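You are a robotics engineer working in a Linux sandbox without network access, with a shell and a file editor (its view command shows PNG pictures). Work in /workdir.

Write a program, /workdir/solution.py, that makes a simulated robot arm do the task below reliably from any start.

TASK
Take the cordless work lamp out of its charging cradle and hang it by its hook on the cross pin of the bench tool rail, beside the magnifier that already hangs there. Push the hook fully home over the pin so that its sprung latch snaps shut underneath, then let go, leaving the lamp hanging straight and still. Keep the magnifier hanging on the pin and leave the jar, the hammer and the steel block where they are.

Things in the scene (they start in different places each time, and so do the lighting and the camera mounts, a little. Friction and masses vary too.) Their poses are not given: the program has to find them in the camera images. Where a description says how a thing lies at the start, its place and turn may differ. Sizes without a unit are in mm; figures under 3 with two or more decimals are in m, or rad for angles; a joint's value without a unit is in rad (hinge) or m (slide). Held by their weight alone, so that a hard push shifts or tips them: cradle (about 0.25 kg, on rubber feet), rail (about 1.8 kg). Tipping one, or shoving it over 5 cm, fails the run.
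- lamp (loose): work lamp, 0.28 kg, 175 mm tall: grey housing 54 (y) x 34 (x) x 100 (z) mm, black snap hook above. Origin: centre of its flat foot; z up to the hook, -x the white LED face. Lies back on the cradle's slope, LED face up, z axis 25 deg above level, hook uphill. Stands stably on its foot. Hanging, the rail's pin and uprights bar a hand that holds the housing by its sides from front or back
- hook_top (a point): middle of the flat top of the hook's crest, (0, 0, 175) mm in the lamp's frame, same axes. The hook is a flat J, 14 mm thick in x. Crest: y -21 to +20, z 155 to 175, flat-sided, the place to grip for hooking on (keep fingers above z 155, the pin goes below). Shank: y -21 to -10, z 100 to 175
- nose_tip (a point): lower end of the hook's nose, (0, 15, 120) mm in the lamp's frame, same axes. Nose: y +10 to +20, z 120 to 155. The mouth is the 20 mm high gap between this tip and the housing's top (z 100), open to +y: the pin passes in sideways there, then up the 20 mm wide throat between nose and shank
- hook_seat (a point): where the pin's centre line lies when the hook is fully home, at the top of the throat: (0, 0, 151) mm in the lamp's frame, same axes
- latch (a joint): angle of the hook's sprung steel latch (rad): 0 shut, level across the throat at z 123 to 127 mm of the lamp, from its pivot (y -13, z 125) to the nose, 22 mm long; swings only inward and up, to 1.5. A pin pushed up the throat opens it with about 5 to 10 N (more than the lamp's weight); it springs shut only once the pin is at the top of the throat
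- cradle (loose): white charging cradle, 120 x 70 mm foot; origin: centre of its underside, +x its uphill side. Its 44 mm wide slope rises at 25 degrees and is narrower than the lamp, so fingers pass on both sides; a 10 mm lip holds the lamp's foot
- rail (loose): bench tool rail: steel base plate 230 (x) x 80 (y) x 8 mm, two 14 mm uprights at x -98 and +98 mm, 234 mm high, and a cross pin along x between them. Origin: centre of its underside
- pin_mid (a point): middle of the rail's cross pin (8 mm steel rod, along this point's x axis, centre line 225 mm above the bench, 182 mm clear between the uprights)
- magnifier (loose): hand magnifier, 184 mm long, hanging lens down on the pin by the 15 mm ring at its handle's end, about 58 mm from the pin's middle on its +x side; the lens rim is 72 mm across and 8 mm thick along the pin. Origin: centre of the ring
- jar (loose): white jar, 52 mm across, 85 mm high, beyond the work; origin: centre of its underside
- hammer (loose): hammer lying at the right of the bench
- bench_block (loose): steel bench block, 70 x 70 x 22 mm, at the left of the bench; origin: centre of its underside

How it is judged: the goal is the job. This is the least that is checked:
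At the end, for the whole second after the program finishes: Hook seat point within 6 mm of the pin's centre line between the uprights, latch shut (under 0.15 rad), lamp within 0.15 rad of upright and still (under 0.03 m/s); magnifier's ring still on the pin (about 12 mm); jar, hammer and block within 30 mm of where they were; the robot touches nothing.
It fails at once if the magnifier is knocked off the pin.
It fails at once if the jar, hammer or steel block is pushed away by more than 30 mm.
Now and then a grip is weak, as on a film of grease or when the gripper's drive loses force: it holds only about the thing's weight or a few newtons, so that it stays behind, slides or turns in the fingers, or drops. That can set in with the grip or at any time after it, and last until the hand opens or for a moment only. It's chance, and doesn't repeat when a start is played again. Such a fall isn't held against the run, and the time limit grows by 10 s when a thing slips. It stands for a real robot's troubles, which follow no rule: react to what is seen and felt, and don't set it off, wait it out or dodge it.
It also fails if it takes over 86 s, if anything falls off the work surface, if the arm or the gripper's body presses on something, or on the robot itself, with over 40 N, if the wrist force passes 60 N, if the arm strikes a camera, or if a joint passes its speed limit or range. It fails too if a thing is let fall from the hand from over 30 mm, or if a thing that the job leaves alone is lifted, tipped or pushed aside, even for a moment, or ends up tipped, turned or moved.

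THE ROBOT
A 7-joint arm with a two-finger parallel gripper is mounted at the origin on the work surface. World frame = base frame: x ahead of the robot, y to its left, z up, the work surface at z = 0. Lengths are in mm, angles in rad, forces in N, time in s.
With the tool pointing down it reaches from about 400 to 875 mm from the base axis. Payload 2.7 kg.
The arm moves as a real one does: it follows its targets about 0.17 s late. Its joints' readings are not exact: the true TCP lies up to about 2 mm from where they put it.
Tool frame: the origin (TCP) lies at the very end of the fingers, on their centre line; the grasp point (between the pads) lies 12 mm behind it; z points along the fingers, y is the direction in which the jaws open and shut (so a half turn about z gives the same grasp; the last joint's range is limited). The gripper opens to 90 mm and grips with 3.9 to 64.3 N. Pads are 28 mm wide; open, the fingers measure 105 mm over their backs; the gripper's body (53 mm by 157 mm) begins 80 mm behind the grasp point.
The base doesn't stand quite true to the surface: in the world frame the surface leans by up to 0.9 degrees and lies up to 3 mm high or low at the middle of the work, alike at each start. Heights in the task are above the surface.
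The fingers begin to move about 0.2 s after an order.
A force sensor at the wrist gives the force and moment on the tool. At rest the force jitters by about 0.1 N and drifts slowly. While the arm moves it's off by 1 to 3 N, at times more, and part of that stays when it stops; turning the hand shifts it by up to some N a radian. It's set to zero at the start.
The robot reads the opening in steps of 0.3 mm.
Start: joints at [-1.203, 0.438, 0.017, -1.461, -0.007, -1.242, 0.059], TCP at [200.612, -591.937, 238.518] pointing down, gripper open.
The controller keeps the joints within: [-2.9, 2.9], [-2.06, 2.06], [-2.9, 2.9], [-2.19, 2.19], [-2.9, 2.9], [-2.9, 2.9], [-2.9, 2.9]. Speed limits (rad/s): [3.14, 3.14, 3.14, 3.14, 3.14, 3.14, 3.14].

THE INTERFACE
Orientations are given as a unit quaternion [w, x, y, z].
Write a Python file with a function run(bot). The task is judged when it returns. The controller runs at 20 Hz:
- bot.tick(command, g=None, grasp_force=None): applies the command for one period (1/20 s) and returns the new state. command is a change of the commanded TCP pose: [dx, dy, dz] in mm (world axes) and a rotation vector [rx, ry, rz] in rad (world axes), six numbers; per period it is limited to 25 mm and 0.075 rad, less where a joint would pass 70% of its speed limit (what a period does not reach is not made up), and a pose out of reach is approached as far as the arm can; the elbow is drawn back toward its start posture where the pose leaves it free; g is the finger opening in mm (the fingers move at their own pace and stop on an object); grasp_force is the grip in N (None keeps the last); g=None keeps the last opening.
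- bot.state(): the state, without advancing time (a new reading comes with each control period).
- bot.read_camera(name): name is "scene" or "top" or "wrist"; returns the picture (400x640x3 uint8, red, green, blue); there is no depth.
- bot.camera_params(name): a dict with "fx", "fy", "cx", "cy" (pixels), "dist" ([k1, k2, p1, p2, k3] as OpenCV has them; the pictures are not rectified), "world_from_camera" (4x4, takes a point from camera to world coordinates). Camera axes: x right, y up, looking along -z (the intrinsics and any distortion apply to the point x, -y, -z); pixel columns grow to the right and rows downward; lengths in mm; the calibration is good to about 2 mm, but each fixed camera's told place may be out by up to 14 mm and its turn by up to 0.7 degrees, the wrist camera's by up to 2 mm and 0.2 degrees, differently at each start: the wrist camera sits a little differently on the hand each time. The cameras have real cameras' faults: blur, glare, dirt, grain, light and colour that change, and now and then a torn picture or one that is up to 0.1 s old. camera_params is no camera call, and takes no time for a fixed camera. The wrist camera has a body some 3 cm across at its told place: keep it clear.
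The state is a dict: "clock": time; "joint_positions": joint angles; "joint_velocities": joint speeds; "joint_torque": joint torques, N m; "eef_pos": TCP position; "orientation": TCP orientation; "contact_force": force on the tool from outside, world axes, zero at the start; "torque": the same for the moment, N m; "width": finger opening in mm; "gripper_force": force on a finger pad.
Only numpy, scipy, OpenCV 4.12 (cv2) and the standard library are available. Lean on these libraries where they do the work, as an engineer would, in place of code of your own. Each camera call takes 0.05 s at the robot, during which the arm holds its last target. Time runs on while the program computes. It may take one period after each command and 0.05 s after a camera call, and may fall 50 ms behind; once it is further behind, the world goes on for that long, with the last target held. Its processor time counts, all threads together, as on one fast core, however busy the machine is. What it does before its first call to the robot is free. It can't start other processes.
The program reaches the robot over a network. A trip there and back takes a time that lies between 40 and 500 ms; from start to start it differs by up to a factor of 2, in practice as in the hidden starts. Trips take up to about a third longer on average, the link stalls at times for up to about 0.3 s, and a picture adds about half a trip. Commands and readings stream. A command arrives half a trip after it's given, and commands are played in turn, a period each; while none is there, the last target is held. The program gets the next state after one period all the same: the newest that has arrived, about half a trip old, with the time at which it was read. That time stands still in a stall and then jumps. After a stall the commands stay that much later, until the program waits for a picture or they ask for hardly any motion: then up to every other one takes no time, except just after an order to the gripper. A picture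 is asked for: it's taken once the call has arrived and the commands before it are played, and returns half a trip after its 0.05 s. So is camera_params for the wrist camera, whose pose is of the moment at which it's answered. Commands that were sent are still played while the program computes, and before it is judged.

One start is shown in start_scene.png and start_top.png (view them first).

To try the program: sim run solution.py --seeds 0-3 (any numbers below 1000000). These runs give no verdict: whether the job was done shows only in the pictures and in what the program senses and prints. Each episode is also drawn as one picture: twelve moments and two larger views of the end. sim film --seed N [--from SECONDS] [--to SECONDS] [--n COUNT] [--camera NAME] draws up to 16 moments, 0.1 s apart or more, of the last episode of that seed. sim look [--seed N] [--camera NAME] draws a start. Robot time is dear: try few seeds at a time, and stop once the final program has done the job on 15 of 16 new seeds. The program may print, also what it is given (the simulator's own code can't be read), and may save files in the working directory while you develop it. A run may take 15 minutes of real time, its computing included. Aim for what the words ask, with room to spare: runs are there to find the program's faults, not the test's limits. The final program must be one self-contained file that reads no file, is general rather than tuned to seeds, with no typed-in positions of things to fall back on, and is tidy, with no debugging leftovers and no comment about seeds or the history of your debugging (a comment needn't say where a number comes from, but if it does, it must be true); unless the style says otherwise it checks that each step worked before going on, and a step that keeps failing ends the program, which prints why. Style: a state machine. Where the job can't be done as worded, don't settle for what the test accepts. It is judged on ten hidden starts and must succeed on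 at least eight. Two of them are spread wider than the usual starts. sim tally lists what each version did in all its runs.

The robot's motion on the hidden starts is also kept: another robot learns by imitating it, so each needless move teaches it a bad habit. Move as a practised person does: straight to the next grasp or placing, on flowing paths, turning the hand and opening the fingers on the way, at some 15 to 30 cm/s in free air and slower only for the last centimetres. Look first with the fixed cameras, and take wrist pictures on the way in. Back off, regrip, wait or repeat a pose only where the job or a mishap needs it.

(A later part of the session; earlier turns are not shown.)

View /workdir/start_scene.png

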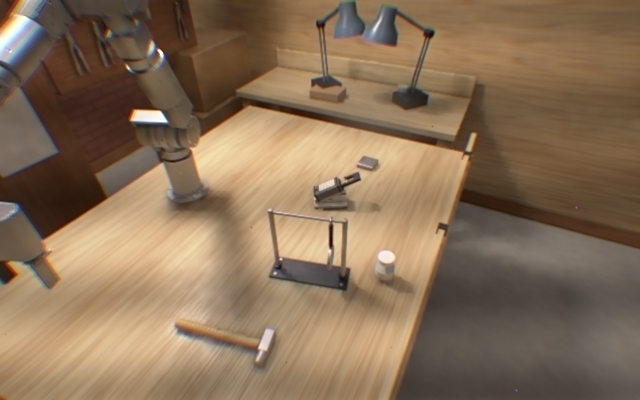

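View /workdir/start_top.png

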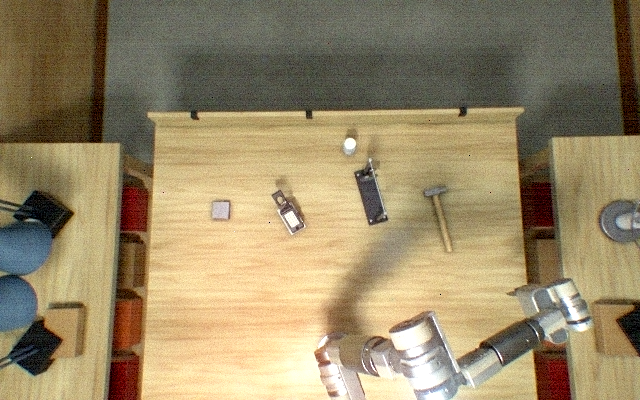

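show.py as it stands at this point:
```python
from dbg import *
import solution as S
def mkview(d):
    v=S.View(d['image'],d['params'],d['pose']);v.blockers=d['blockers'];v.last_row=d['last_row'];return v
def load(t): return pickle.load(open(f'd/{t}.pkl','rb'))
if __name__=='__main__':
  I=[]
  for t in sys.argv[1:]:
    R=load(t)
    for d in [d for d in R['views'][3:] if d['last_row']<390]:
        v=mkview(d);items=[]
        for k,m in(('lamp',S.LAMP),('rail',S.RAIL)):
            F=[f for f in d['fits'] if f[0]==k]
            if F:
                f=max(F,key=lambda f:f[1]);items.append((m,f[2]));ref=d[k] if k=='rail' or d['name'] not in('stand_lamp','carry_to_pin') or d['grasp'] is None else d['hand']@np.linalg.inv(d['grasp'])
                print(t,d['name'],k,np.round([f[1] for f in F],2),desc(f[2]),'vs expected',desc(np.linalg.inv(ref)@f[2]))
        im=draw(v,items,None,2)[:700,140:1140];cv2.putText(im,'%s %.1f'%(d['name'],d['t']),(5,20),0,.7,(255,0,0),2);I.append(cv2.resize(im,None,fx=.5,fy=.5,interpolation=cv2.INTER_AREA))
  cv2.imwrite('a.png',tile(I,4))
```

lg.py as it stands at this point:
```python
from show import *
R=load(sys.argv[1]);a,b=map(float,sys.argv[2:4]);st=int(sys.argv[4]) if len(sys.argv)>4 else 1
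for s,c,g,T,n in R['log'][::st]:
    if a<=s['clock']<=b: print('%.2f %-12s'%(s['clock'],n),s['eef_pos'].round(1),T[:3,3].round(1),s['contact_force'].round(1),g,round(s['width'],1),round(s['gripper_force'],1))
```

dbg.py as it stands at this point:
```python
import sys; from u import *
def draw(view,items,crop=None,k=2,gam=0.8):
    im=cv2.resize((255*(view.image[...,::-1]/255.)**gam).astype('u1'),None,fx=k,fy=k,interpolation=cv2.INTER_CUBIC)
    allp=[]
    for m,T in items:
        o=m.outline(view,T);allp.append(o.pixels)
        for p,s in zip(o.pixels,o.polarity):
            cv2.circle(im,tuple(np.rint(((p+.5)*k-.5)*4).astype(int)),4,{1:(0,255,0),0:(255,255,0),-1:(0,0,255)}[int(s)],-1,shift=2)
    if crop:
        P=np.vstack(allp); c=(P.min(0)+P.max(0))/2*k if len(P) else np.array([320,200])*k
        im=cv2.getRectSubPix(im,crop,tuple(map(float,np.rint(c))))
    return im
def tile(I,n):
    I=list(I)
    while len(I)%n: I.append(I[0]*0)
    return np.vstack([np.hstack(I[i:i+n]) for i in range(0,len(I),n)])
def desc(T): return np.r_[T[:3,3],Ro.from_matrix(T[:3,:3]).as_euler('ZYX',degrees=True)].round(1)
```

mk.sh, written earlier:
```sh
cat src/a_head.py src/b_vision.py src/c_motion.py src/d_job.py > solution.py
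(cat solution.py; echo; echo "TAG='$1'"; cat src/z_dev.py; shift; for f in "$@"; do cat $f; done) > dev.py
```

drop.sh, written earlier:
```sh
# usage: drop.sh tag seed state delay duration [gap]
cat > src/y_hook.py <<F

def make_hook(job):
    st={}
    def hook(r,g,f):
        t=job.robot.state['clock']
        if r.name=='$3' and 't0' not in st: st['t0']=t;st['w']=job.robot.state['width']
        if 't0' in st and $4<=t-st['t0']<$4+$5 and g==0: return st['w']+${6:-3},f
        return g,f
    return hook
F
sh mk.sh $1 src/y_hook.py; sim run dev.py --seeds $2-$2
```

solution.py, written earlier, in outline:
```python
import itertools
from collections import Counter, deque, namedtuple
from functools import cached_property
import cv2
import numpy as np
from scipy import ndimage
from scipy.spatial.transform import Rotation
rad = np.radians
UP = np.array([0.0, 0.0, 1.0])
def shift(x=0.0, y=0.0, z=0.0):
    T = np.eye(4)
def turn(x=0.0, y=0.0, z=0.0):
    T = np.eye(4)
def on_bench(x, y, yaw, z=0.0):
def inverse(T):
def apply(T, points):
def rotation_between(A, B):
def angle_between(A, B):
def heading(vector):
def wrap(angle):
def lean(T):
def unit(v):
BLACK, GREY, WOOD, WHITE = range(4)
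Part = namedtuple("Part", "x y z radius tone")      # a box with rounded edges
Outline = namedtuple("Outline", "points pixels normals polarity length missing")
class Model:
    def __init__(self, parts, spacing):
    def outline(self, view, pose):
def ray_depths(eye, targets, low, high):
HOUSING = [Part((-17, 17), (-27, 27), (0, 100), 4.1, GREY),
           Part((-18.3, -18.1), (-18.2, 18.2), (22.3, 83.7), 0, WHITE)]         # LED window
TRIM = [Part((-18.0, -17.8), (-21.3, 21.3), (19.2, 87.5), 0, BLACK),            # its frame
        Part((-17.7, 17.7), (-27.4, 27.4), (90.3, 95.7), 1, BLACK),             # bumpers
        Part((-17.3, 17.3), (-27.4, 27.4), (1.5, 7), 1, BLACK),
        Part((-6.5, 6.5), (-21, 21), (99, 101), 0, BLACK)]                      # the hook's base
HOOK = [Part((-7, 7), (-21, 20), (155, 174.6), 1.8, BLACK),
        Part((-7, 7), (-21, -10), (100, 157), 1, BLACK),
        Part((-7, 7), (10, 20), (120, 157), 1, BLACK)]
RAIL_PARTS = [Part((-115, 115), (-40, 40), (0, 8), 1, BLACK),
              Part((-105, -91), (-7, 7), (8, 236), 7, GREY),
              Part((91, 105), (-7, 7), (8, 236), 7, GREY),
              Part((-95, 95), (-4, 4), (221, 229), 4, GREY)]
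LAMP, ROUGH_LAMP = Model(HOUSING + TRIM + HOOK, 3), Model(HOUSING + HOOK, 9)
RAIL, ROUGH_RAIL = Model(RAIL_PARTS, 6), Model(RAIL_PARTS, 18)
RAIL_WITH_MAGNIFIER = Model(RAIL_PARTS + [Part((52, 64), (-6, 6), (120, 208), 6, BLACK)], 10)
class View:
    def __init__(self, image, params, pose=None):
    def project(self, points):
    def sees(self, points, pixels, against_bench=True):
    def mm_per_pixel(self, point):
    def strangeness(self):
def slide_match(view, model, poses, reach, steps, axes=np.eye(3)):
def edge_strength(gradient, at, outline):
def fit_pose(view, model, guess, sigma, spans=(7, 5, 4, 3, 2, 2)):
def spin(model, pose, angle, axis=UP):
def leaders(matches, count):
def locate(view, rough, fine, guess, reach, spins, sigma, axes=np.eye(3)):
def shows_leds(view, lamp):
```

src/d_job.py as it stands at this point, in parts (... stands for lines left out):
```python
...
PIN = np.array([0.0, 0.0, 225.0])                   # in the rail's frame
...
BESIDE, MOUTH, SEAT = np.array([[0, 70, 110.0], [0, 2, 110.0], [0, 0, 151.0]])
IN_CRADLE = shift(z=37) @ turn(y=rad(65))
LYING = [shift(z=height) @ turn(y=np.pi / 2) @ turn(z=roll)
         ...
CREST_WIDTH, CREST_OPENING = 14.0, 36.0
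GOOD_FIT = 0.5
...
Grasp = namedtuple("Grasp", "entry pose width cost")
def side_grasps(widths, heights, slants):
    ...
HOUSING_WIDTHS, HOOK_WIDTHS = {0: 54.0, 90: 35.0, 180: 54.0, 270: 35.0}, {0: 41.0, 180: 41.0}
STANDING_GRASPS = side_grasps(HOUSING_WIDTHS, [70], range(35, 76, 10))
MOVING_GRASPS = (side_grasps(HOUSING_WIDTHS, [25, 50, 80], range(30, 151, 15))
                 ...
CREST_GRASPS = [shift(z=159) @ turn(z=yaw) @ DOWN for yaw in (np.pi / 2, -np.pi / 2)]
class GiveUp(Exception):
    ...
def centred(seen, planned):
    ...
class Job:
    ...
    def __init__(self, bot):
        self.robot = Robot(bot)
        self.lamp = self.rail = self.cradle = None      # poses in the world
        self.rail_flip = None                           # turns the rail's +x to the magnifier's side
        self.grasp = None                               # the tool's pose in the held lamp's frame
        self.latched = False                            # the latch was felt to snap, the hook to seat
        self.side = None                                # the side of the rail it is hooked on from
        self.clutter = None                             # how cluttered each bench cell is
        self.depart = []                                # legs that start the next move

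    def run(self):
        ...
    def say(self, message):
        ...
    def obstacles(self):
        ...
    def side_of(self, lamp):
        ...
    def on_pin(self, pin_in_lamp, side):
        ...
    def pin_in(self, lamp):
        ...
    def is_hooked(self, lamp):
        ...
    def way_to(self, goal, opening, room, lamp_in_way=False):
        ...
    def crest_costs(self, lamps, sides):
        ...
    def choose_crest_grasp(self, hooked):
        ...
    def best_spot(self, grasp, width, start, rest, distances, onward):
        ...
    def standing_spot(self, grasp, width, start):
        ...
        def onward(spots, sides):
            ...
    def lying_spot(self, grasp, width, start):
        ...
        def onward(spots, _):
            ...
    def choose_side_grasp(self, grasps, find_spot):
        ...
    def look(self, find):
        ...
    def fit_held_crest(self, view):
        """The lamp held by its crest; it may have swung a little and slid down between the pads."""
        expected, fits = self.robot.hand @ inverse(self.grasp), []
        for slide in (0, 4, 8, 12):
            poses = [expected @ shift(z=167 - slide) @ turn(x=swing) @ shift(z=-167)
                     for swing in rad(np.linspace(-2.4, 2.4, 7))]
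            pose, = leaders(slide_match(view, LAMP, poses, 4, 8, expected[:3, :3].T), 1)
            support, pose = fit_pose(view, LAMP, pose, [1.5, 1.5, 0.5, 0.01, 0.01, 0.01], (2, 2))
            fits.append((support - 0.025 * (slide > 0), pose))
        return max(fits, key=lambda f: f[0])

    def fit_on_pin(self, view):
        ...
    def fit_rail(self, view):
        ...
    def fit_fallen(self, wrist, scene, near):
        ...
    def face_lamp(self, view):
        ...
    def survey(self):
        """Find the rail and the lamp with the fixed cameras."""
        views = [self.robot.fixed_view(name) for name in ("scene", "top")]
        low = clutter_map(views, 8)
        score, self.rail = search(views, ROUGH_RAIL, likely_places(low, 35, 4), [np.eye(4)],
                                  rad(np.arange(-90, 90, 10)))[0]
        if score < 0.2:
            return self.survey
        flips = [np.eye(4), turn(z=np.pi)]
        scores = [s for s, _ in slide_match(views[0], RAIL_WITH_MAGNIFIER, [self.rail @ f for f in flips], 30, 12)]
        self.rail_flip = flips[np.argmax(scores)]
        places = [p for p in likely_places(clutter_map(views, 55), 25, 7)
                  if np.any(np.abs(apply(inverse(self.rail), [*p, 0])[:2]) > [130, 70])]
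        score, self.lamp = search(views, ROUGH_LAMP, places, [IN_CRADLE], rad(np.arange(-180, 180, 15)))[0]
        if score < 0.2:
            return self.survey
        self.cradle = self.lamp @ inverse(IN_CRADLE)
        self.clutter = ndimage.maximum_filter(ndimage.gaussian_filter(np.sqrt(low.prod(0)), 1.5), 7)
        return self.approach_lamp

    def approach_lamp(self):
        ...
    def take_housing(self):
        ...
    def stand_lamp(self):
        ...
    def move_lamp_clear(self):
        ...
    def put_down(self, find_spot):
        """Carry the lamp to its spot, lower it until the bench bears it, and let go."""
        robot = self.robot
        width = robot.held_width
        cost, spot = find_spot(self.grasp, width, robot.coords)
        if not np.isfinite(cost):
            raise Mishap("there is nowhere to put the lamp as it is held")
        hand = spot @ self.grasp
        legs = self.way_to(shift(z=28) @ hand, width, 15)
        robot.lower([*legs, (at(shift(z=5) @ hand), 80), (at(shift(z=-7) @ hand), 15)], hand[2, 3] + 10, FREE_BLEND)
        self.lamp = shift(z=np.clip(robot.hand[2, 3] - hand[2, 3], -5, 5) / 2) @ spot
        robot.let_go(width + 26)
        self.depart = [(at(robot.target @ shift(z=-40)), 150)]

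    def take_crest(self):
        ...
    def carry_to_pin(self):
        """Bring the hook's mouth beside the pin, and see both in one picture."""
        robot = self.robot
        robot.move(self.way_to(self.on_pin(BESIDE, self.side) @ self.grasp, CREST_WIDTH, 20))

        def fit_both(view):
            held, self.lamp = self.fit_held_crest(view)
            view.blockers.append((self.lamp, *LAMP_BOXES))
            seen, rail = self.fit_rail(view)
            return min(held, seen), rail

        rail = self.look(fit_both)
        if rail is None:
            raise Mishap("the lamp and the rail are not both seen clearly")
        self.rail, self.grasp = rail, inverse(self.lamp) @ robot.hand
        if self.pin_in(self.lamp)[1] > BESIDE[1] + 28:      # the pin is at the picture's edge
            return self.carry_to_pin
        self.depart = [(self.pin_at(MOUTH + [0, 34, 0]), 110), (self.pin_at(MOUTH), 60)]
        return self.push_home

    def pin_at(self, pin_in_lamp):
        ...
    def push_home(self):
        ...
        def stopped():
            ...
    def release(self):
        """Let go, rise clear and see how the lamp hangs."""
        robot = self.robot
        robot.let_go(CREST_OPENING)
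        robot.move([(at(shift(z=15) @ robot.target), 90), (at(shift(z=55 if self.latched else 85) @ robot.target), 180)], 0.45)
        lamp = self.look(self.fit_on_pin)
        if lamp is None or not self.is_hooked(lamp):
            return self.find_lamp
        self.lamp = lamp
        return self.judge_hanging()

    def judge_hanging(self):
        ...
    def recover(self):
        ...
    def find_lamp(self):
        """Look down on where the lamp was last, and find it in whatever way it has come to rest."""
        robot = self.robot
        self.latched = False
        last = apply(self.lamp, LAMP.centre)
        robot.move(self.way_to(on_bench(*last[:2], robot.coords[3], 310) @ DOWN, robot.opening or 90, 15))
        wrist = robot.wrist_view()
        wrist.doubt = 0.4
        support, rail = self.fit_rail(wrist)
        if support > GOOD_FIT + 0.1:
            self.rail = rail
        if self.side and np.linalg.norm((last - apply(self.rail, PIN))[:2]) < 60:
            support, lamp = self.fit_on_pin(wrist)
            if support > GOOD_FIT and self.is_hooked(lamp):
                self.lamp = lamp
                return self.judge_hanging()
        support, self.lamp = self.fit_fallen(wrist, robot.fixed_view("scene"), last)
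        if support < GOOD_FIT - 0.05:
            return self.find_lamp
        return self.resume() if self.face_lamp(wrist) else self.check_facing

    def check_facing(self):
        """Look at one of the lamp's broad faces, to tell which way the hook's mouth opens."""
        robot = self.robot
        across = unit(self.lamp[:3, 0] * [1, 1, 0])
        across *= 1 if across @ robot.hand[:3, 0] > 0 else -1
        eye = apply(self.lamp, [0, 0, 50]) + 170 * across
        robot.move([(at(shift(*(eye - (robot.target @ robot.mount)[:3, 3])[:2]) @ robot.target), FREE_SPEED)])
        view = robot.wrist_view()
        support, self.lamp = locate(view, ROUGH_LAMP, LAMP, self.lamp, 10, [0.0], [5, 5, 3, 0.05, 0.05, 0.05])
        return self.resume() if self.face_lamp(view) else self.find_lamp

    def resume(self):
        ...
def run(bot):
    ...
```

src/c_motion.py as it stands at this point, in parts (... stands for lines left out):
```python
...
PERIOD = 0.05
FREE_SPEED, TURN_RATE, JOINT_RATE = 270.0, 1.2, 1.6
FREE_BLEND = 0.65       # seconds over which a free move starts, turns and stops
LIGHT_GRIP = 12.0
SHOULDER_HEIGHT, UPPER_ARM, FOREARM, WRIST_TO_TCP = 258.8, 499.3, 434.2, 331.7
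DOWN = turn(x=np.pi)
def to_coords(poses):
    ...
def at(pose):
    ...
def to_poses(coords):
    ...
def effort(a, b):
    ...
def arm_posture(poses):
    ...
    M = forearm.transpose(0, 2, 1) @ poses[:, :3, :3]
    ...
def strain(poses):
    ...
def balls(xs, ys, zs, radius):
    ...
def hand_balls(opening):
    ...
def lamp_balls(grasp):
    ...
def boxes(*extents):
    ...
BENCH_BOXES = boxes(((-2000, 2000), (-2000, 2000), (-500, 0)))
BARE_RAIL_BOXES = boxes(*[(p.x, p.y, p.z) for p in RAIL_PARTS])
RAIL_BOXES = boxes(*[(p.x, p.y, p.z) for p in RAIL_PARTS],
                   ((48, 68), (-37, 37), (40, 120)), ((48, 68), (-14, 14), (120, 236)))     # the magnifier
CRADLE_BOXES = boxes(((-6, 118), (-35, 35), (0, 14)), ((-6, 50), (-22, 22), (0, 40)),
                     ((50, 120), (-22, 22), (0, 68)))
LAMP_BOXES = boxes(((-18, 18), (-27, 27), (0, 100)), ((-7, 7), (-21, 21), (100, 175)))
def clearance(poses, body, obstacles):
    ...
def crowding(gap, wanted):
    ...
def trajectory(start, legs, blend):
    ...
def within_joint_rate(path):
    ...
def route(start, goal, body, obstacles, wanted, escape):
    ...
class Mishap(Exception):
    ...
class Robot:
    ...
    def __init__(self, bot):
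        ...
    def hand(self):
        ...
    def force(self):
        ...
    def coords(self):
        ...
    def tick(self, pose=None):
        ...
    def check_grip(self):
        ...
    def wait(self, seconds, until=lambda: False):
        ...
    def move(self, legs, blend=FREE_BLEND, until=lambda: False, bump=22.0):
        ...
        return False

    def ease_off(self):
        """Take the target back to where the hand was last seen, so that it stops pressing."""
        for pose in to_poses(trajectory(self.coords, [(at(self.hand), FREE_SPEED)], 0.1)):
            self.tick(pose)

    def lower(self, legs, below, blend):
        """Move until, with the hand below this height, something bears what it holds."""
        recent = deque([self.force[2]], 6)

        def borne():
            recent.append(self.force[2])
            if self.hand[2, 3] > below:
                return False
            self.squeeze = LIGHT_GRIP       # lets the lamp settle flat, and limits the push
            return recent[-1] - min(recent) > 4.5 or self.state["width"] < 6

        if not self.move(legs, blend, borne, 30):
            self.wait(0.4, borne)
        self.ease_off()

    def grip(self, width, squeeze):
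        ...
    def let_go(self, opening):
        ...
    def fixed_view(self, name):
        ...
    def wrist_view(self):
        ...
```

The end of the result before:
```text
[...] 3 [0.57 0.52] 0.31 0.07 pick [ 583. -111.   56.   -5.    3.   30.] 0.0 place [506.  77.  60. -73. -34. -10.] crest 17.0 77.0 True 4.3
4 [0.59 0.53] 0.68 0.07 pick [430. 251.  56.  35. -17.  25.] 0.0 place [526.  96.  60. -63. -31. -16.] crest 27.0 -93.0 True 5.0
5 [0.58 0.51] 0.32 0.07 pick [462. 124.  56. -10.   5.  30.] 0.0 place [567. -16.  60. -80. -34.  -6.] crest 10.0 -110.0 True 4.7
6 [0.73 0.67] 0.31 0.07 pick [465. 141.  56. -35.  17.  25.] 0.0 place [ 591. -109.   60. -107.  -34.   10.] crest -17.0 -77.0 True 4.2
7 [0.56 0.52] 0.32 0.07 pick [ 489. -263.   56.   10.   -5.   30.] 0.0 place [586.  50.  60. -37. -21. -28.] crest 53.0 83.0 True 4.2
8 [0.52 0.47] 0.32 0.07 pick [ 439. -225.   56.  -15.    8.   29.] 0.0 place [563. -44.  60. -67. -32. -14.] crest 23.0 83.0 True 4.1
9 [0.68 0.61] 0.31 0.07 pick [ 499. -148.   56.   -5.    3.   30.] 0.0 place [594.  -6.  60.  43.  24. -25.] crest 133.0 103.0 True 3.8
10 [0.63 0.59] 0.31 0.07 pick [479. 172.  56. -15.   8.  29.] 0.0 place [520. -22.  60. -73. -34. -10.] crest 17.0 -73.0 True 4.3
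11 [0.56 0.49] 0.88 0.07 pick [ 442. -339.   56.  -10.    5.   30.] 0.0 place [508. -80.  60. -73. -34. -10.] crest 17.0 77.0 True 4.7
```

```bash
cd /workdir; python3 - <<'E'
s=open('src/d_job.py').read()
s=s.replace("        self.clutter = ndimage.maximum_filter(ndimage.gaussian_filter(np.sqrt(low.prod(0)), 1.5), 7)\n","        clutter = ndimage.maximum_filter(ndimage.gaussian_filter(np.sqrt((low + 0.01).prod(0)), 1.5), 10)\n        self.clutter = clutter / clutter.max()\n")
open('src/d_job.py','w').write(s)
E
cat > src/y_after.py <<'E'

def after(job,r):
    if job.side is None or not job.is_hooked(job.lamp): return
    rb=job.robot;r.name='after'
    for i in range(3): rb.wrist_view()
    ax=job.rail[:3,0];T=turn(*(np.cross(UP,ax)*rad(40)))@rb.target
    T[:3,3]=apply(job.rail,[70,0,225+75])+rb.target[:3,0]*-30
    rb.move([(at(T),200)]);rb.wrist_view()
E
sed -i 's#src/y_hook.py; sim#src/y_hook.py src/y_after.py; sim#' drop.sh
sh drop.sh b 7 stand_lamp 1.2 0.5;  sh drop.sh c 8 carry_to_pin 1.0 0.5; sh drop.sh d 9 push_home 1.2 2.0 1;  sh drop.sh e 10 push_home 0.3 0.5
```

```text
seed 7: ran (49.67 s, 3.62 s of it while the program computed)
  peaks (forces smoothed over 0.04 s; joint_speed as a share of its limit): {'wrist_N': 20.11, 'joint_speed': 0.52}
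  printed:
      0.0 s  survey
      0.4 s  approach_lamp
      4.8 s  take_housing
      6.8 s  stand_lamp
      8.9 s  the lamp slipped out of the fingers
      8.9 s  recover
      9.8 s  find_lamp
     12.5 s  check_facing
     16.1 s  take_housing
     20.4 s  stand_lamp
     21.1 s  take_crest
     24.4 s  find_lamp
     26.1 s  take_housing
     30.2 s  stand_lamp
     34.3 s  take_crest
     38.0 s  carry_to_pin
     40.1 s  push_home
     43.0 s  latch 7.5 N, snap felt, stop at 152.0 mm
     43.0 s  release
     45.1 s  the lamp hangs 1.3 mm from its seat and leans 0.03 rad
    saved b_93636
seed 7 drawn, picture: /workdir/pics/film_23_7.png
1 run
seed 8: ran (34.88 s, 1.33 s of it while the program computed)
  peaks (forces smoothed over 0.04 s; joint_speed as a share of its limit): {'wrist_N': 16.8, 'joint_speed': 0.47}
  printed:
      0.0 s  survey
      0.4 s  approach_lamp
      3.5 s  take_housing
      5.5 s  stand_lamp
      9.2 s  take_crest
     13.7 s  carry_to_pin
     15.9 s  the lamp slipped out of the fingers
     15.9 s  recover
     16.7 s  find_lamp
     18.5 s  check_facing
     20.8 s  take_crest
     23.9 s  carry_to_pin
     25.6 s  push_home
     28.6 s  latch 10.2 N, snap felt, stop at 151.0 mm
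     28.6 s  release
     30.4 s  the lamp hangs 2.5 mm from its seat and leans 0.01 rad
    saved c_96717
seed 8 drawn, picture: /workdir/pics/film_24_8.png
1 run
seed 9: ran (32.4 s, 0.63 s of it while the program computed)
  peaks (forces smoothed over 0.04 s; joint_speed as a share of its limit): {'wrist_N': 20.44, 'joint_speed': 0.48}
  printed:
      0.0 s  survey
      0.4 s  approach_lamp
      4.8 s  take_housing
      6.8 s  stand_lamp
     10.4 s  take_crest
     14.8 s  carry_to_pin
     17.5 s  push_home
     21.0 s  latch 3.2 N, no snap felt, no stop at 155.9 mm
     21.0 s  release
     23.1 s  the lamp hangs 32.3 mm from its seat and leans 0.03 rad
     23.1 s  take_crest
     24.4 s  push_home
     26.1 s  latch 4.9 N, snap felt, stop at 151.0 mm
     26.1 s  release
     27.8 s  the lamp hangs 0.7 mm from its seat and leans 0.02 rad
    saved d_92939
seed 9 drawn, picture: /workdir/pics/film_25_9.png
1 run
seed 10: ran (54.57 s, 3.44 s of it while the program computed)
  peaks (forces smoothed over 0.04 s; joint_speed as a share of its limit): {'wrist_N': 22.81, 'joint_speed': 0.42}
  printed:
      0.0 s  survey
      0.3 s  approach_lamp
      3.8 s  take_housing
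      6.0 s  stand_lamp
      9.8 s  take_crest
     14.2 s  carry_to_pin
     15.0 s  the lamp slipped out of the fingers
     15.0 s  recover
     16.0 s  find_lamp
     17.9 s  check_facing
     20.1 s  take_crest
     23.1 s  carry_to_pin
     24.9 s  push_home
     26.1 s  the lamp slipped out of the fingers
     26.1 s  recover
     27.1 s  find_lamp
     28.8 s  check_facing
     32.4 s  take_housing
     35.1 s  stand_lamp
     39.6 s  take_crest
     43.4 s  carry_to_pin
     45.5 s  push_home
     48.5 s  latch 7.5 N, snap felt, stop at 153.3 mm
     48.5 s  release
     50.1 s  the lamp hangs 0.7 mm from its seat and leans 0.02 rad
    saved e_97397
seed 10 drawn, picture: /workdir/pics/film_26_10.png
1 run
```

```bash
cd /workdir; python3 show.py e_97397 d_92939; python3 - <<'E'
from show import *
I=[]
for t in 'b_93636 c_96717 d_92939 e_97397'.split():
    V=load(t)['views'];d=V[-1];v=mkview(d);c=v.project(S.apply(d['lamp'],[0,0,135]))
    I.append(cv2.resize((255*(cv2.getRectSubPix(d['image'],(130,160),tuple(map(float,c)))[...,::-1]/255.)**.7).astype('u1'),None,fx=3,fy=3,interpolation=cv2.INTER_CUBIC))
    for d in V[-5:-1]:
        v=mkview(d);s,T=S.fit_pose(v,S.LAMP,V[-1]['lamp'],[2,2,1,.03,.03,.03]);print(t,d['t'],round(s,2),S.apply(T,[0,0,0]).round(1),S.apply(T,[0,0,151]).round(1))
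cv2.imwrite('b.png',np.hstack(I))
E
python3 lg.py e_97397 13.9 15.2
```

View /workdir/a.png

View /workdir/b.png

```text
e_97397 take_crest lamp [0.72 0.72 0.72] [585.9 -15.4  -0.8  42.6  -0.3  -0.1] vs expected [-5.3 -0.8 -0.1 -0.7 -0.3 -0.1]
e_97397 find_lamp lamp [0.66 0.66 0.66 0.72 0.72 0.71 0.66 0.66 0.66 0.72 0.71 0.72 0.66 0.72 0.66 0.73] [581.3 -16.7  -0.9  40.2  -0.9   0.3] vs expected [-3.2  2.5 -0.2 -2.4 -0.7  0.4]
e_97397 find_lamp rail [0.3 0.3 0.3] [477.7 102.5  -0.8  15.3  -0.    0. ] vs expected [ -2.  -13.5  -0.8   1.9  -0.    0. ]
e_97397 check_facing lamp [0.69 0.7  0.69] [579.8 -17.9  -0.2  39.7   0.    0.2] vs expected [-0.6  0.1 -0.2  0.1 -0.  -0. ]
e_97397 take_crest lamp [0.75 0.75 0.75] [581.6 -17.4  -0.3  39.8  -0.6   0.1] vs expected [ 1.7 -0.8 -0.1  0.2 -0.6 -0.1]
e_97397 carry_to_pin lamp [0.73 0.71 0.65 0.59] [492.2  47.9 115.4  13.2  -0.5   0. ] vs expected [-0.7 -0.5 -0.  -0.  -0.5 -0.2]
e_97397 carry_to_pin rail [0.75 0.75 0.75] [477.9 105.1  -0.6  13.9  -0.1   0.3] vs expected [ -1.2 -11.1  -0.6   0.6  -0.1   0.3]
e_97397 find_lamp lamp [0.14 0.14 0.14 0.14 0.55 0.55 0.54 0.59 0.59 0.59 0.2  0.2  0.2  0.32 0.31 0.32 0.58 0.58 0.2  0.28] [ 496.3   26.    27.  -158.    -0.   -90. ] vs expected [  -0.9  -41.3  -89.  -171.6   -0.3  -90. ]
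e_97397 find_lamp rail [0.78 0.79 0.79] [478.  105.   -0.5  14.   -0.3   0.3] vs expected [ 0.1 -0.1  0.1  0.  -0.2  0. ]
e_97397 check_facing lamp [0.43 0.42 0.41 0.52] [495.9  24.2  26.2  23.   -1.   90.6] vs expected [   1.1    0.7    1.5 -179.     1.     0.6]
e_97397 take_crest lamp [0.59 0.74 0.63] [600.2 -49.8   1.  -45.4   0.2   0.5] vs expected [ 0.   1.2 -0.   0.6  0.2  0.5]
e_97397 carry_to_pin lamp [0.65 0.73 0.67 0.59] [492.4  35.7 109.9  14.1  -0.8   1. ] vs expected [-0.5 -0.1 -4.  -0.  -0.6  0.7]
e_97397 carry_to_pin rail [0.64 0.64 0.64] [477.5 105.3  -0.4  13.9  -0.1   0.4] vs expected [-0.4  0.4  0.1 -0.   0.3  0.1]
e_97397 release lamp [0.59 0.7  0.57 0.55] [477.6 106.   72.9  13.6  -0.3   0.8] vs expected [ 0.1  1.9  1.7 -0.4 -0.2  0.4]
d_92939 take_crest lamp [0.57 0.72 0.72] [548.9  -4.3  -0.5 -72.7   0.6   0.6] vs expected [-1.9  2.3  0.1  0.6  0.6  0.6]
d_92939 carry_to_pin lamp [0.7  0.65 0.52 0.45] [ 502.6 -135.   116.1 -163.4   -0.     0.6] vs expected [-0.1 -0.5  0.   0.  -0.1  0.5]
d_92939 carry_to_pin rail [0.7 0.7 0.7] [ 525.  -208.8   -1.7   17.1   -0.1    0.2] vs expected [ 0.8 -7.5 -1.7  0.4 -0.1  0.2]
d_92939 release lamp [0.74 0.73 0.7  0.65] [ 528.  -210.9  104.6 -164.4    1.     1.6] vs expected [-2.8  2.6 37.7 -1.5  1.   1.7]
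d_92939 release lamp [0.73 0.68 0.79 0.8 ] [ 527.7 -207.8   71.8 -162.6    1.2   -0.4] vs expected [-2.9 -0.9 -0.5  0.3  1.  -0.4]
b_93636 45.125 0.59 [ 587.6 -258.3   70.7] [ 585.6 -261.9  221.6]
b_93636 45.6583 0.57 [ 587.5 -259.1   70.6] [ 585.6 -261.9  221.6]
b_93636 46.1167 0.56 [ 587.4 -259.5   70.6] [ 585.6 -261.9  221.6]
b_93636 46.575 0.57 [ 587.5 -259.2   70.7] [ 585.6 -261.9  221.6]
c_96717 30.3583 0.62 [530.7 201.9  77.9] [529.5 200.7 228.9]
c_96717 30.9 0.61 [531.7 201.9  77.9] [530.  201.  228.8]
c_96717 31.3667 0.62 [531.8 201.9  77.9] [530.  201.  228.8]
c_96717 31.825 0.61 [531.6 201.8  77.8] [530.1 200.9 228.8]
d_92939 27.8333 0.6 [ 528.  -207.7   71.7] [ 525.2 -209.8  222.7]
d_92939 28.375 0.59 [ 527.1 -208.3   71.7] [ 525.2 -209.9  222.7]
d_92939 28.8667 0.6 [ 527.4 -208.3   71.7] [ 525.2 -209.7  222.7]
d_92939 29.35 0.6 [ 527.4 -208.3   71.7] [ 525.1 -209.7  222.7]
e_97397 50.0833 0.59 [477.8 106.   72.9] [477.4 103.6 223.8]
e_97397 50.5917 0.6 [477.9 106.1  72.9] [477.5 103.4 223.8]
e_97397 51.0333 0.62 [478.  106.1  72.9] [477.5 103.4 223.8]
e_97397 51.4667 0.62 [477.9 106.4  72.8] [477.3 103.8 223.8]
13.94 take_crest   [585.  -16.1 159.1] [585.2 -15.8 158.2] [ 3.8 -0.1  0.1] 0.0 35.7 0.0
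13.99 take_crest   [584.8 -16.1 158.9] [585.2 -15.8 158.2] [3.6 0.1 0.3] 0.0 32.7 0.0
14.04 take_crest   [584.5 -16.2 158.7] [585.2 -15.8 158.2] [ 3.5 -0.4 -0.1] 0.0 27.7 0.0
14.09 take_crest   [584.1 -16.2 158.5] [585.2 -15.8 158.2] [ 3.7 -0.1  0.2] 0.0 22.2 0.0
14.14 take_crest   [583.9 -16.1 158.2] [585.2 -15.8 158.2] [ 4.3 -0.1  0.4] 0.0 16.1 0.1
14.19 take_crest   [583.6 -16.1 158. ] [585.2 -15.8 158.2] [-1.7 -0.7  6.3] 0.0 13.9 39.4
14.24 carry_to_pin [583.5 -16.3 158. ] [585.2 -15.8 158.2] [ 4.2 -0.1  4.6] 0.0 13.9 39.4
14.29 carry_to_pin [583.5 -16.3 158. ] [585.2 -15.8 158.2] [3.9 0.2 1.3] 0.0 13.9 39.5
14.34 carry_to_pin [583.5 -16.3 158. ] [585.2 -15.8 158.4] [4.  0.2 1.2] 0.0 13.9 39.4
14.39 carry_to_pin [583.8 -16.  158. ] [585.2 -15.8 158.8] [3.3 0.3 0. ] 0.0 13.9 22.2
14.44 carry_to_pin [584. -16. 158.] [585.2 -15.7 159.7] [ 3.6  0.4 -0.1] 0.0 13.9 18.9
14.49 carry_to_pin [584.2 -16.  158.1] [584.9 -15.5 161.3] [ 3.4  0.3 -0.7] 0.0 13.9 18.5
14.54 carry_to_pin [584.4 -16.  158.1] [584.2 -15.  163.8] [ 3.3  0.1 -1.3] 0.0 13.9 18.5
14.59 carry_to_pin [584.6 -16.1 158.2] [582.7 -14.  167.4] [ 3.7  0.1 -2.1] 0.0 13.9 18.5
14.64 carry_to_pin [584.9 -16.1 158.6] [580.3 -12.3 172.1] [ 3.5  0.4 -2.1] 0.0 13.9 18.5
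14.69 carry_to_pin [585.4 -16.2 159.1] [576.7  -9.8 177.9] [ 3.   0.4 -2. ] 0.0 13.9 18.5
14.74 carry_to_pin [585.4 -16.1 159.7] [572.   -6.5 184.7] [ 3.4  0.3 -1.7] 0.0 13.9 18.5
14.79 carry_to_pin [584.7 -15.7 160.3] [566.2  -2.5 192.4] [ 3.1  0.3 -2.8] 0.0 13.9 18.5
14.84 carry_to_pin [583.5 -15.  161.5] [559.3   2.3 200.6] [ 4.7  0.5 -3.2] 0.0 13.9 18.5
14.89 carry_to_pin [581.5 -13.8 164.5] [551.8   7.5 209.2] [ 5.2  0.  -3.1] 0.0 13.9 18.5
14.93 carry_to_pin [579.4 -12.4 168.6] [543.8  13.1 218.1] [ 2.8  0.  -3.6] 0.0 13.9 18.5
14.99 carry_to_pin [576.4  -9.7 176.3] [535.6  18.8 227. ] [ 4.1 -0.3 -0.8] 0.0 8.3 0.0
15.04 carry_to_pin [573.4  -6.4 184.3] [527.6  24.4 235.7] [ 5.4  0.1 -0.7] 0.0 3.0 0.0
15.09 recover      [569.6  -2.3 193.2] [520.   29.7 244. ] [ 7.2 -0.6  0.3] 0.0 1.1 0.0
15.14 recover      [563.8   2.4 201.8] [520.   29.7 244. ] [ 5.7 -3.  -0.3] 0.0 0.6 0.0
15.19 recover      [556.8   7.5 210.5] [520.   29.7 244. ] [3.3 1.3 0.3] 0.0 0.6 0.0
```

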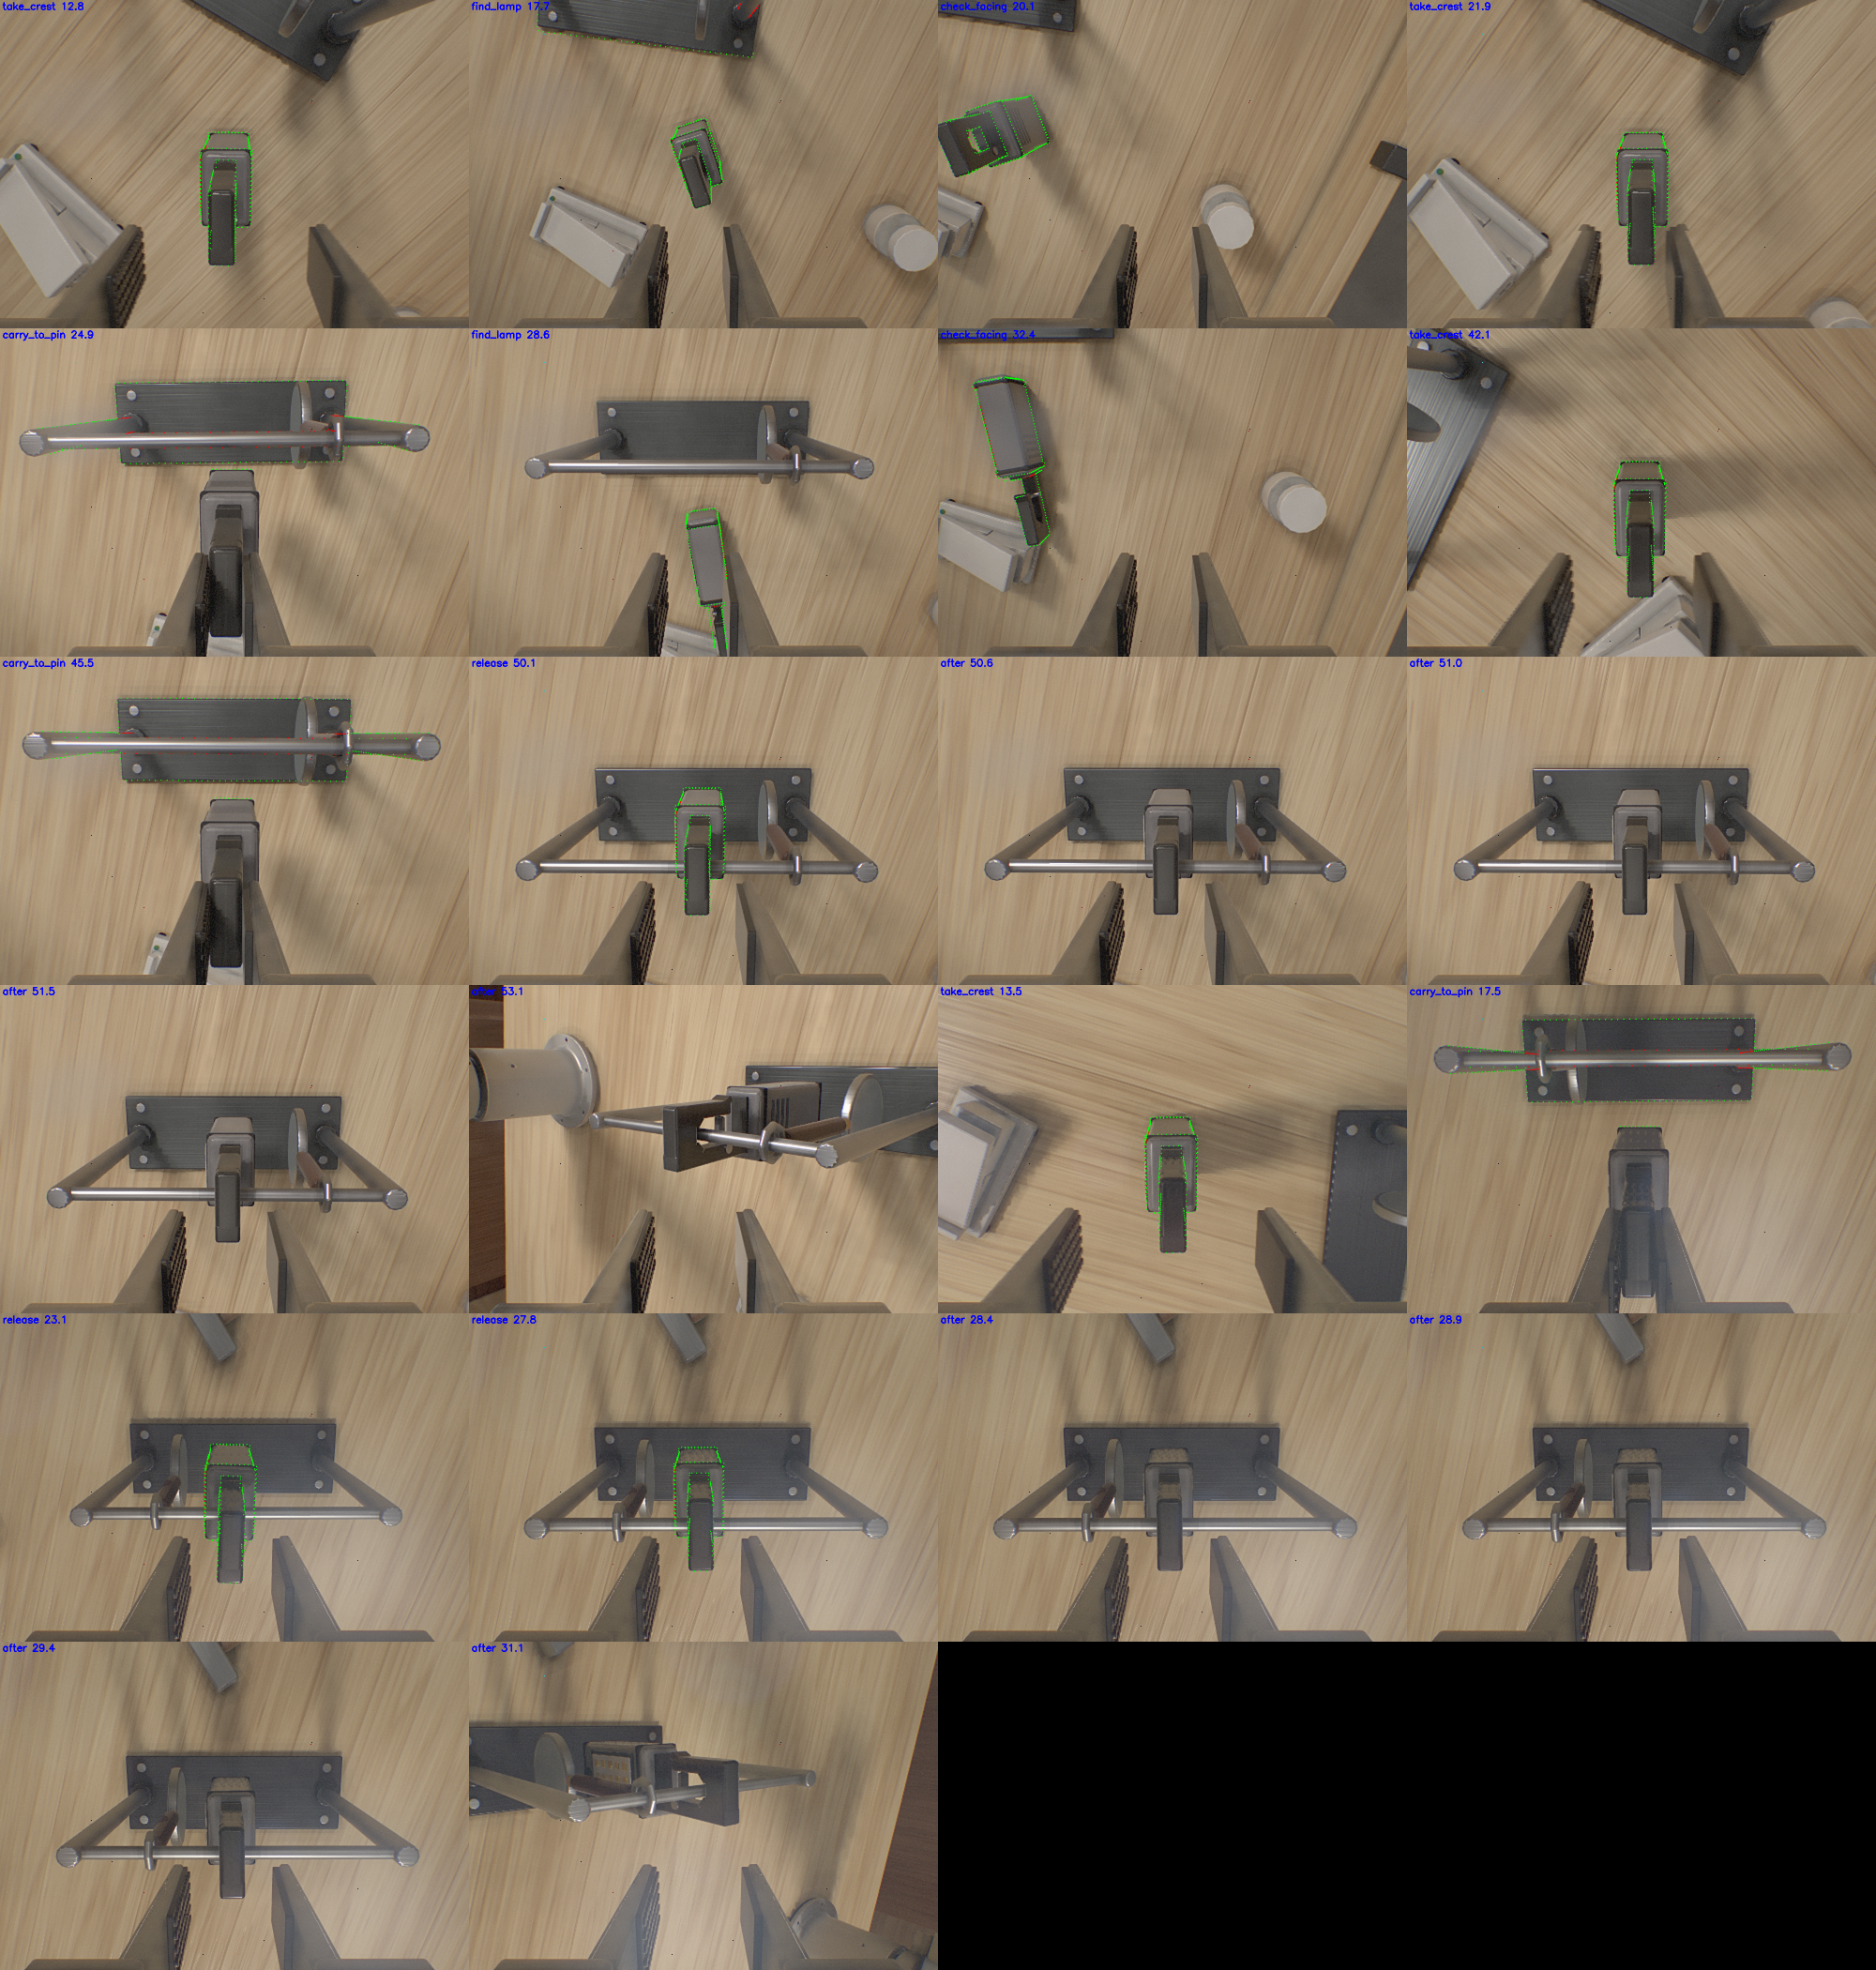

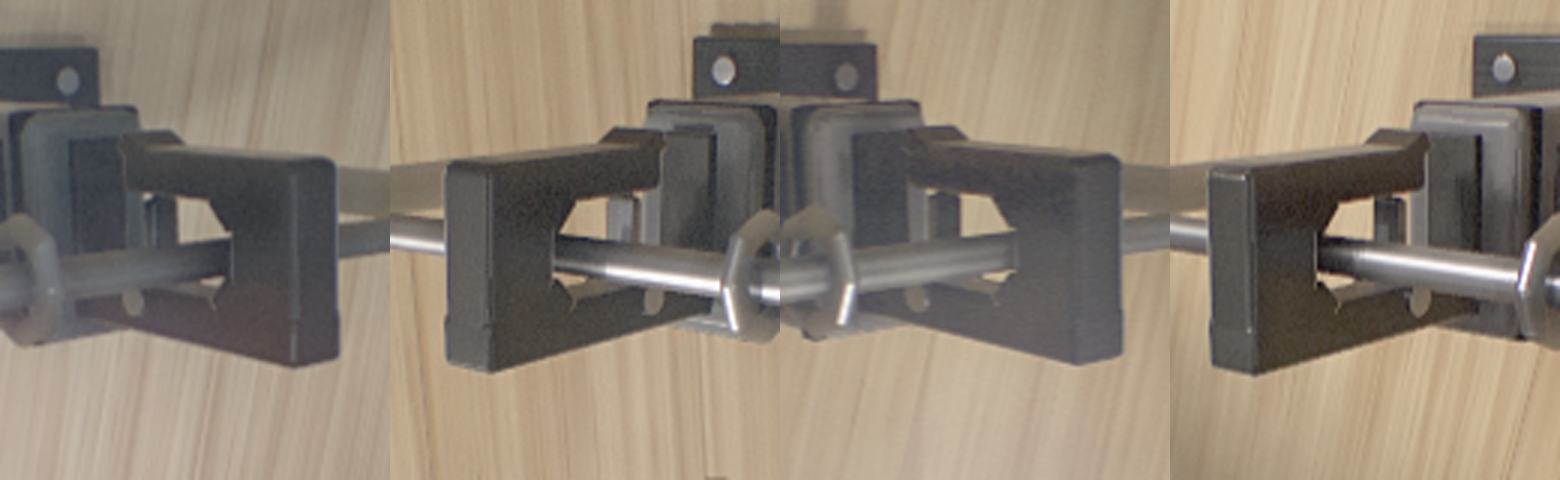

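```bash
cd /workdir; python3 - <<'E'
s=open('src/c_motion.py').read()
s=s.replace('''    def lower(self, legs, below, blend):
        """Move until, with the hand below this height, something bears what it holds."""''','''    def lower(self, legs, within, blend):
        """Move until, within this distance of the end, something bears what the hand holds."""''')
s=s.replace("if self.hand[2, 3] > below:","if np.linalg.norm(self.hand[:3, 3] - legs[-1][0][:3]) > within:")
open('src/c_motion.py','w').write(s)
s=open('src/d_job.py').read()
s=s.replace("hand[2, 3] + 10, FREE_BLEND","17, FREE_BLEND")
s=s.replace('''        return max(fits, key=lambda f: f[0])

    def fit_on_pin''','''        support, pose = max(fits, key=lambda f: f[0])
        return pose if support > GOOD_FIT - 0.05 else expected

    def fit_on_pin''')
s=s.replace('''it may have swung a little and slid down between the pads."""''','''it may have swung a little and slid down between the pads.

        If the picture does not show it clearly, it is taken to sit as it was gripped.
        """''')
s=s.replace("held, self.lamp = self.fit_held_crest(view)","self.lamp = self.fit_held_crest(view)").replace("""            seen, rail = self.fit_rail(view)
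            return min(held, seen), rail""","            return self.fit_rail(view)").replace("the lamp and the rail are not both seen clearly","the rail is not seen clearly")
s=s.replace('''        if lamp is None or not self.is_hooked(lamp):
            return self.find_lamp
''','''        if lamp is None and self.latched:
            self.say("the pictures are poor, but the lamp was felt to latch")
            return None
        if lamp is None or not self.is_hooked(lamp):
            return self.find_lamp
''')
s=s.replace('''        support, self.lamp = self.fit_fallen(wrist, robot.fixed_view("scene"), last)
        if support < GOOD_FIT - 0.05:
            return self.find_lamp
        return self.resume() if self.face_lamp(wrist) else self.check_facing
''','''        before = self.lamp
        support, self.lamp = self.fit_fallen(wrist, robot.fixed_view("scene"), last)
        if support < GOOD_FIT - 0.05:
            return self.find_lamp
        for lamp in (self.lamp, self.lamp @ turn(z=np.pi)):
            if angle_between(lamp, before) < 0.5:       # it has not turned, so it faces as it did
                self.lamp = lamp
                return self.resume()
        return self.resume() if self.face_lamp(wrist) else self.check_facing
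''')
open('src/d_job.py','w').write(s)
s=open('src/d_job.py').read()
s=s.replace('''        before = self.lamp
        support, self.lamp = self.fit_fallen(wrist, robot.fixed_view("scene"), last)
        if support < GOOD_FIT - 0.05:
            return self.find_lamp
        for lamp in (self.lamp, self.lamp @ turn(z=np.pi)):
            if angle_between(lamp, before) < 0.5:       # it has not turned, so it faces as it did
                self.lamp = lamp
                return self.resume()
        return self.resume() if self.face_lamp(wrist) else self.check_facing
''','''        support, lamp = self.fit_fallen(wrist, robot.fixed_view("scene"), last)
        if support < GOOD_FIT - 0.05:
            self.hunch = apply(lamp, LAMP.centre)
            return self.find_lamp
        before, self.lamp = self.lamp, lamp
        if self.face_lamp(wrist):
            return self.resume()
        for self.lamp in (lamp @ turn(z=np.pi), lamp):
            if angle_between(self.lamp, before) < 0.5:      # it has not toppled, so it faces as it did
                return self.resume()
        return self.check_facing
''').replace('''        for self.lamp in (lamp @ turn(z=np.pi), lamp):
            if angle_between(self.lamp, before) < 0.5:      # it has not toppled, so it faces as it did
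                return self.resume()
        return self.check_facing
''','''        lamp = min(lamp, lamp @ turn(z=np.pi), key=lambda pose: angle_between(pose, before))
        if angle_between(lamp, before) > 0.5:
            return self.check_facing
        self.lamp = lamp        # it has not toppled, so it faces as it did
        return self.resume()
''')
s=s.replace("        last = apply(self.lamp, LAMP.centre)\n","        last = apply(self.lamp, LAMP.centre) if self.hunch is None else self.hunch\n        self.hunch = None\n")
s=s.replace("        self.latched = False                            #","        self.hunch = None                               # where to look next for a lost lamp\n        self.latched = False                            #")
s=s.replace('''        return self.resume() if self.face_lamp(view) else self.find_lamp''','''        if support > GOOD_FIT - 0.15 and self.face_lamp(view):
            return self.resume()
        return self.check_facing''')
open('src/d_job.py','w').write(s)
E
sh mk.sh x; cat > t11.py <<'E'
from dbg import *
import solution as S, io, contextlib
from solution import *
from multiprocessing import Pool
d0=pickle.load(open('d/cap_0.pkl','rb'))
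class Fake:
    def __init__(s): s.s=dict(d0['s']);s.log=[];s.job=None;s.w=None
    def state(s): return s.s
    def camera_params(s,n): return d0[n+'_p']
    def tick(s,c,g=None,grasp_force=None):
        st=dict(s.s);st['eef_pos']=st['eef_pos']+c[:3];st['clock']+=.05
        st['orientation']=(Ro.from_rotvec(c[3:])*Ro.from_quat(st['orientation'],scalar_first=True)).as_quat(scalar_first=True)
        if g is not None: st['width']=g if g>0 else (54 if grasp_force<30 else 14);st['gripper_force']=(grasp_force or 0)*(g==0)
        s.s=st;j=s.job;h=j.robot.hand;held=j.robot.held_width is not None
        body=hand_balls(st['width'])
        if held: body=np.vstack([body,lamp_balls(j.grasp)])
        s.log.append((s.name,h,clearance(h,body,j.obstacles()[:1])[0],clearance(h,body,j.obstacles()[1:])[0],99 if held else clearance(h,body,[(j.lamp,LAMP_BOXES)])[0],held,np.abs(c[3:]).max(),np.linalg.norm(c[:3])))
        return st
def f(k):
    r=np.random.default_rng(k);sd=r.choice([-1,1]);b=Fake();j=Job(b);b.job=j
    while 1:
        j.rail=on_bench(r.uniform(410,630),sd*r.uniform(60,380),r.uniform(-.55,.55));j.cradle=on_bench(r.uniform(340,580),-sd*r.uniform(80,360),r.uniform(-.9,.9))
        j.lamp=j.cradle@IN_CRADLE
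        if clearance(j.lamp,lamp_balls(np.eye(4)),[(j.rail,RAIL_BOXES)])[0]>110:break
    j.rail_flip=np.eye(4);j.clutter=np.zeros((len(WORK_X),len(WORK_Y)));st=j.approach_lamp;seq=[];rail=j.rail;cr=j.cradle
    def look(fn):
        if b.name=='carry_to_pin': j.lamp=j.robot.hand@inverse(j.grasp);return j.rail
        return j.lamp
    j.look=look
    try:
        while st.__name__!='push_home' and len(seq)<12: b.name=st.__name__;seq.append(b.name);st=st()
    except Exception as e: return k,repr(e),seq,desc(rail),desc(cr)
    H=np.array([l[1] for l in b.log]);sp,q1,q5,q6,q7=arm_posture(H);N=np.array([l[0] for l in b.log]);A=np.array([l[2:] for l in b.log],float)
    i0=np.argmax(N=='stand_lamp');crc=A[i0+14:,1].min()
    return k,len(seq),round(b.s['clock'],1),sp.min().round(),sp.max().round(),abs(q5).max().round(2),q6.min().round(2),q6.max().round(2),abs(q7).max().round(2),A[:,0].min().round(),crc.round(),A[(N=='take_crest')&(H[:,2,3]>90)&(H[:,2,3]<200),2][:15].min().round(),A[:,4].max().round(3),j.grasp is not None and float(np.dot(j.grasp[:3,0],[0,1,0])>0)
O=Pool(4).map(f,range(200))
for o in O:
    if isinstance(o[1],str):print(o)
A=np.array([o for o in O if not isinstance(o[1],str)],float)
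print('k n t spanmin spanmax q5 q6min q6max q7 rail cradle lamp rot camside')
for p in(0,2,10,50,90,98,100):print(p,np.percentile(A,p,axis=0))
E
OMP_NUM_THREADS=1 python3 t11.py
```

```text
k n t spanmin spanmax q5 q6min q6max q7 rail cradle lamp rot camside
0 [  0.      5.     12.    431.    698.      0.51    0.36    1.24    1.98   11.      4.      9.      0.051   0.   ]
2 [  3.98    5.     12.1   443.94  698.      0.55    0.47    1.24    2.06   17.      5.98    9.      0.052   0.   ]
10 [ 19.9     5.     12.5   466.    698.      0.639   0.589   1.28    2.149  25.      6.     10.      0.053   0.   ]
50 [ 99.5     5.     13.4   494.    734.5     0.9     0.845   1.445   2.31   31.     10.     10.      0.06    1.   ]
90 [179.1     5.     15.1   540.    806.3     1.473   1.03    1.64    2.421  33.     21.     10.      0.06    1.   ]
98 [195.02    5.     15.6   580.04  856.22    1.671   1.071   1.761   2.491  33.     23.     11.      0.06    1.   ]
100 [199.     5.    15.9  601.   871.     1.81   1.17   1.81   2.56  33.    29.    11.     0.06   1.  ]
```

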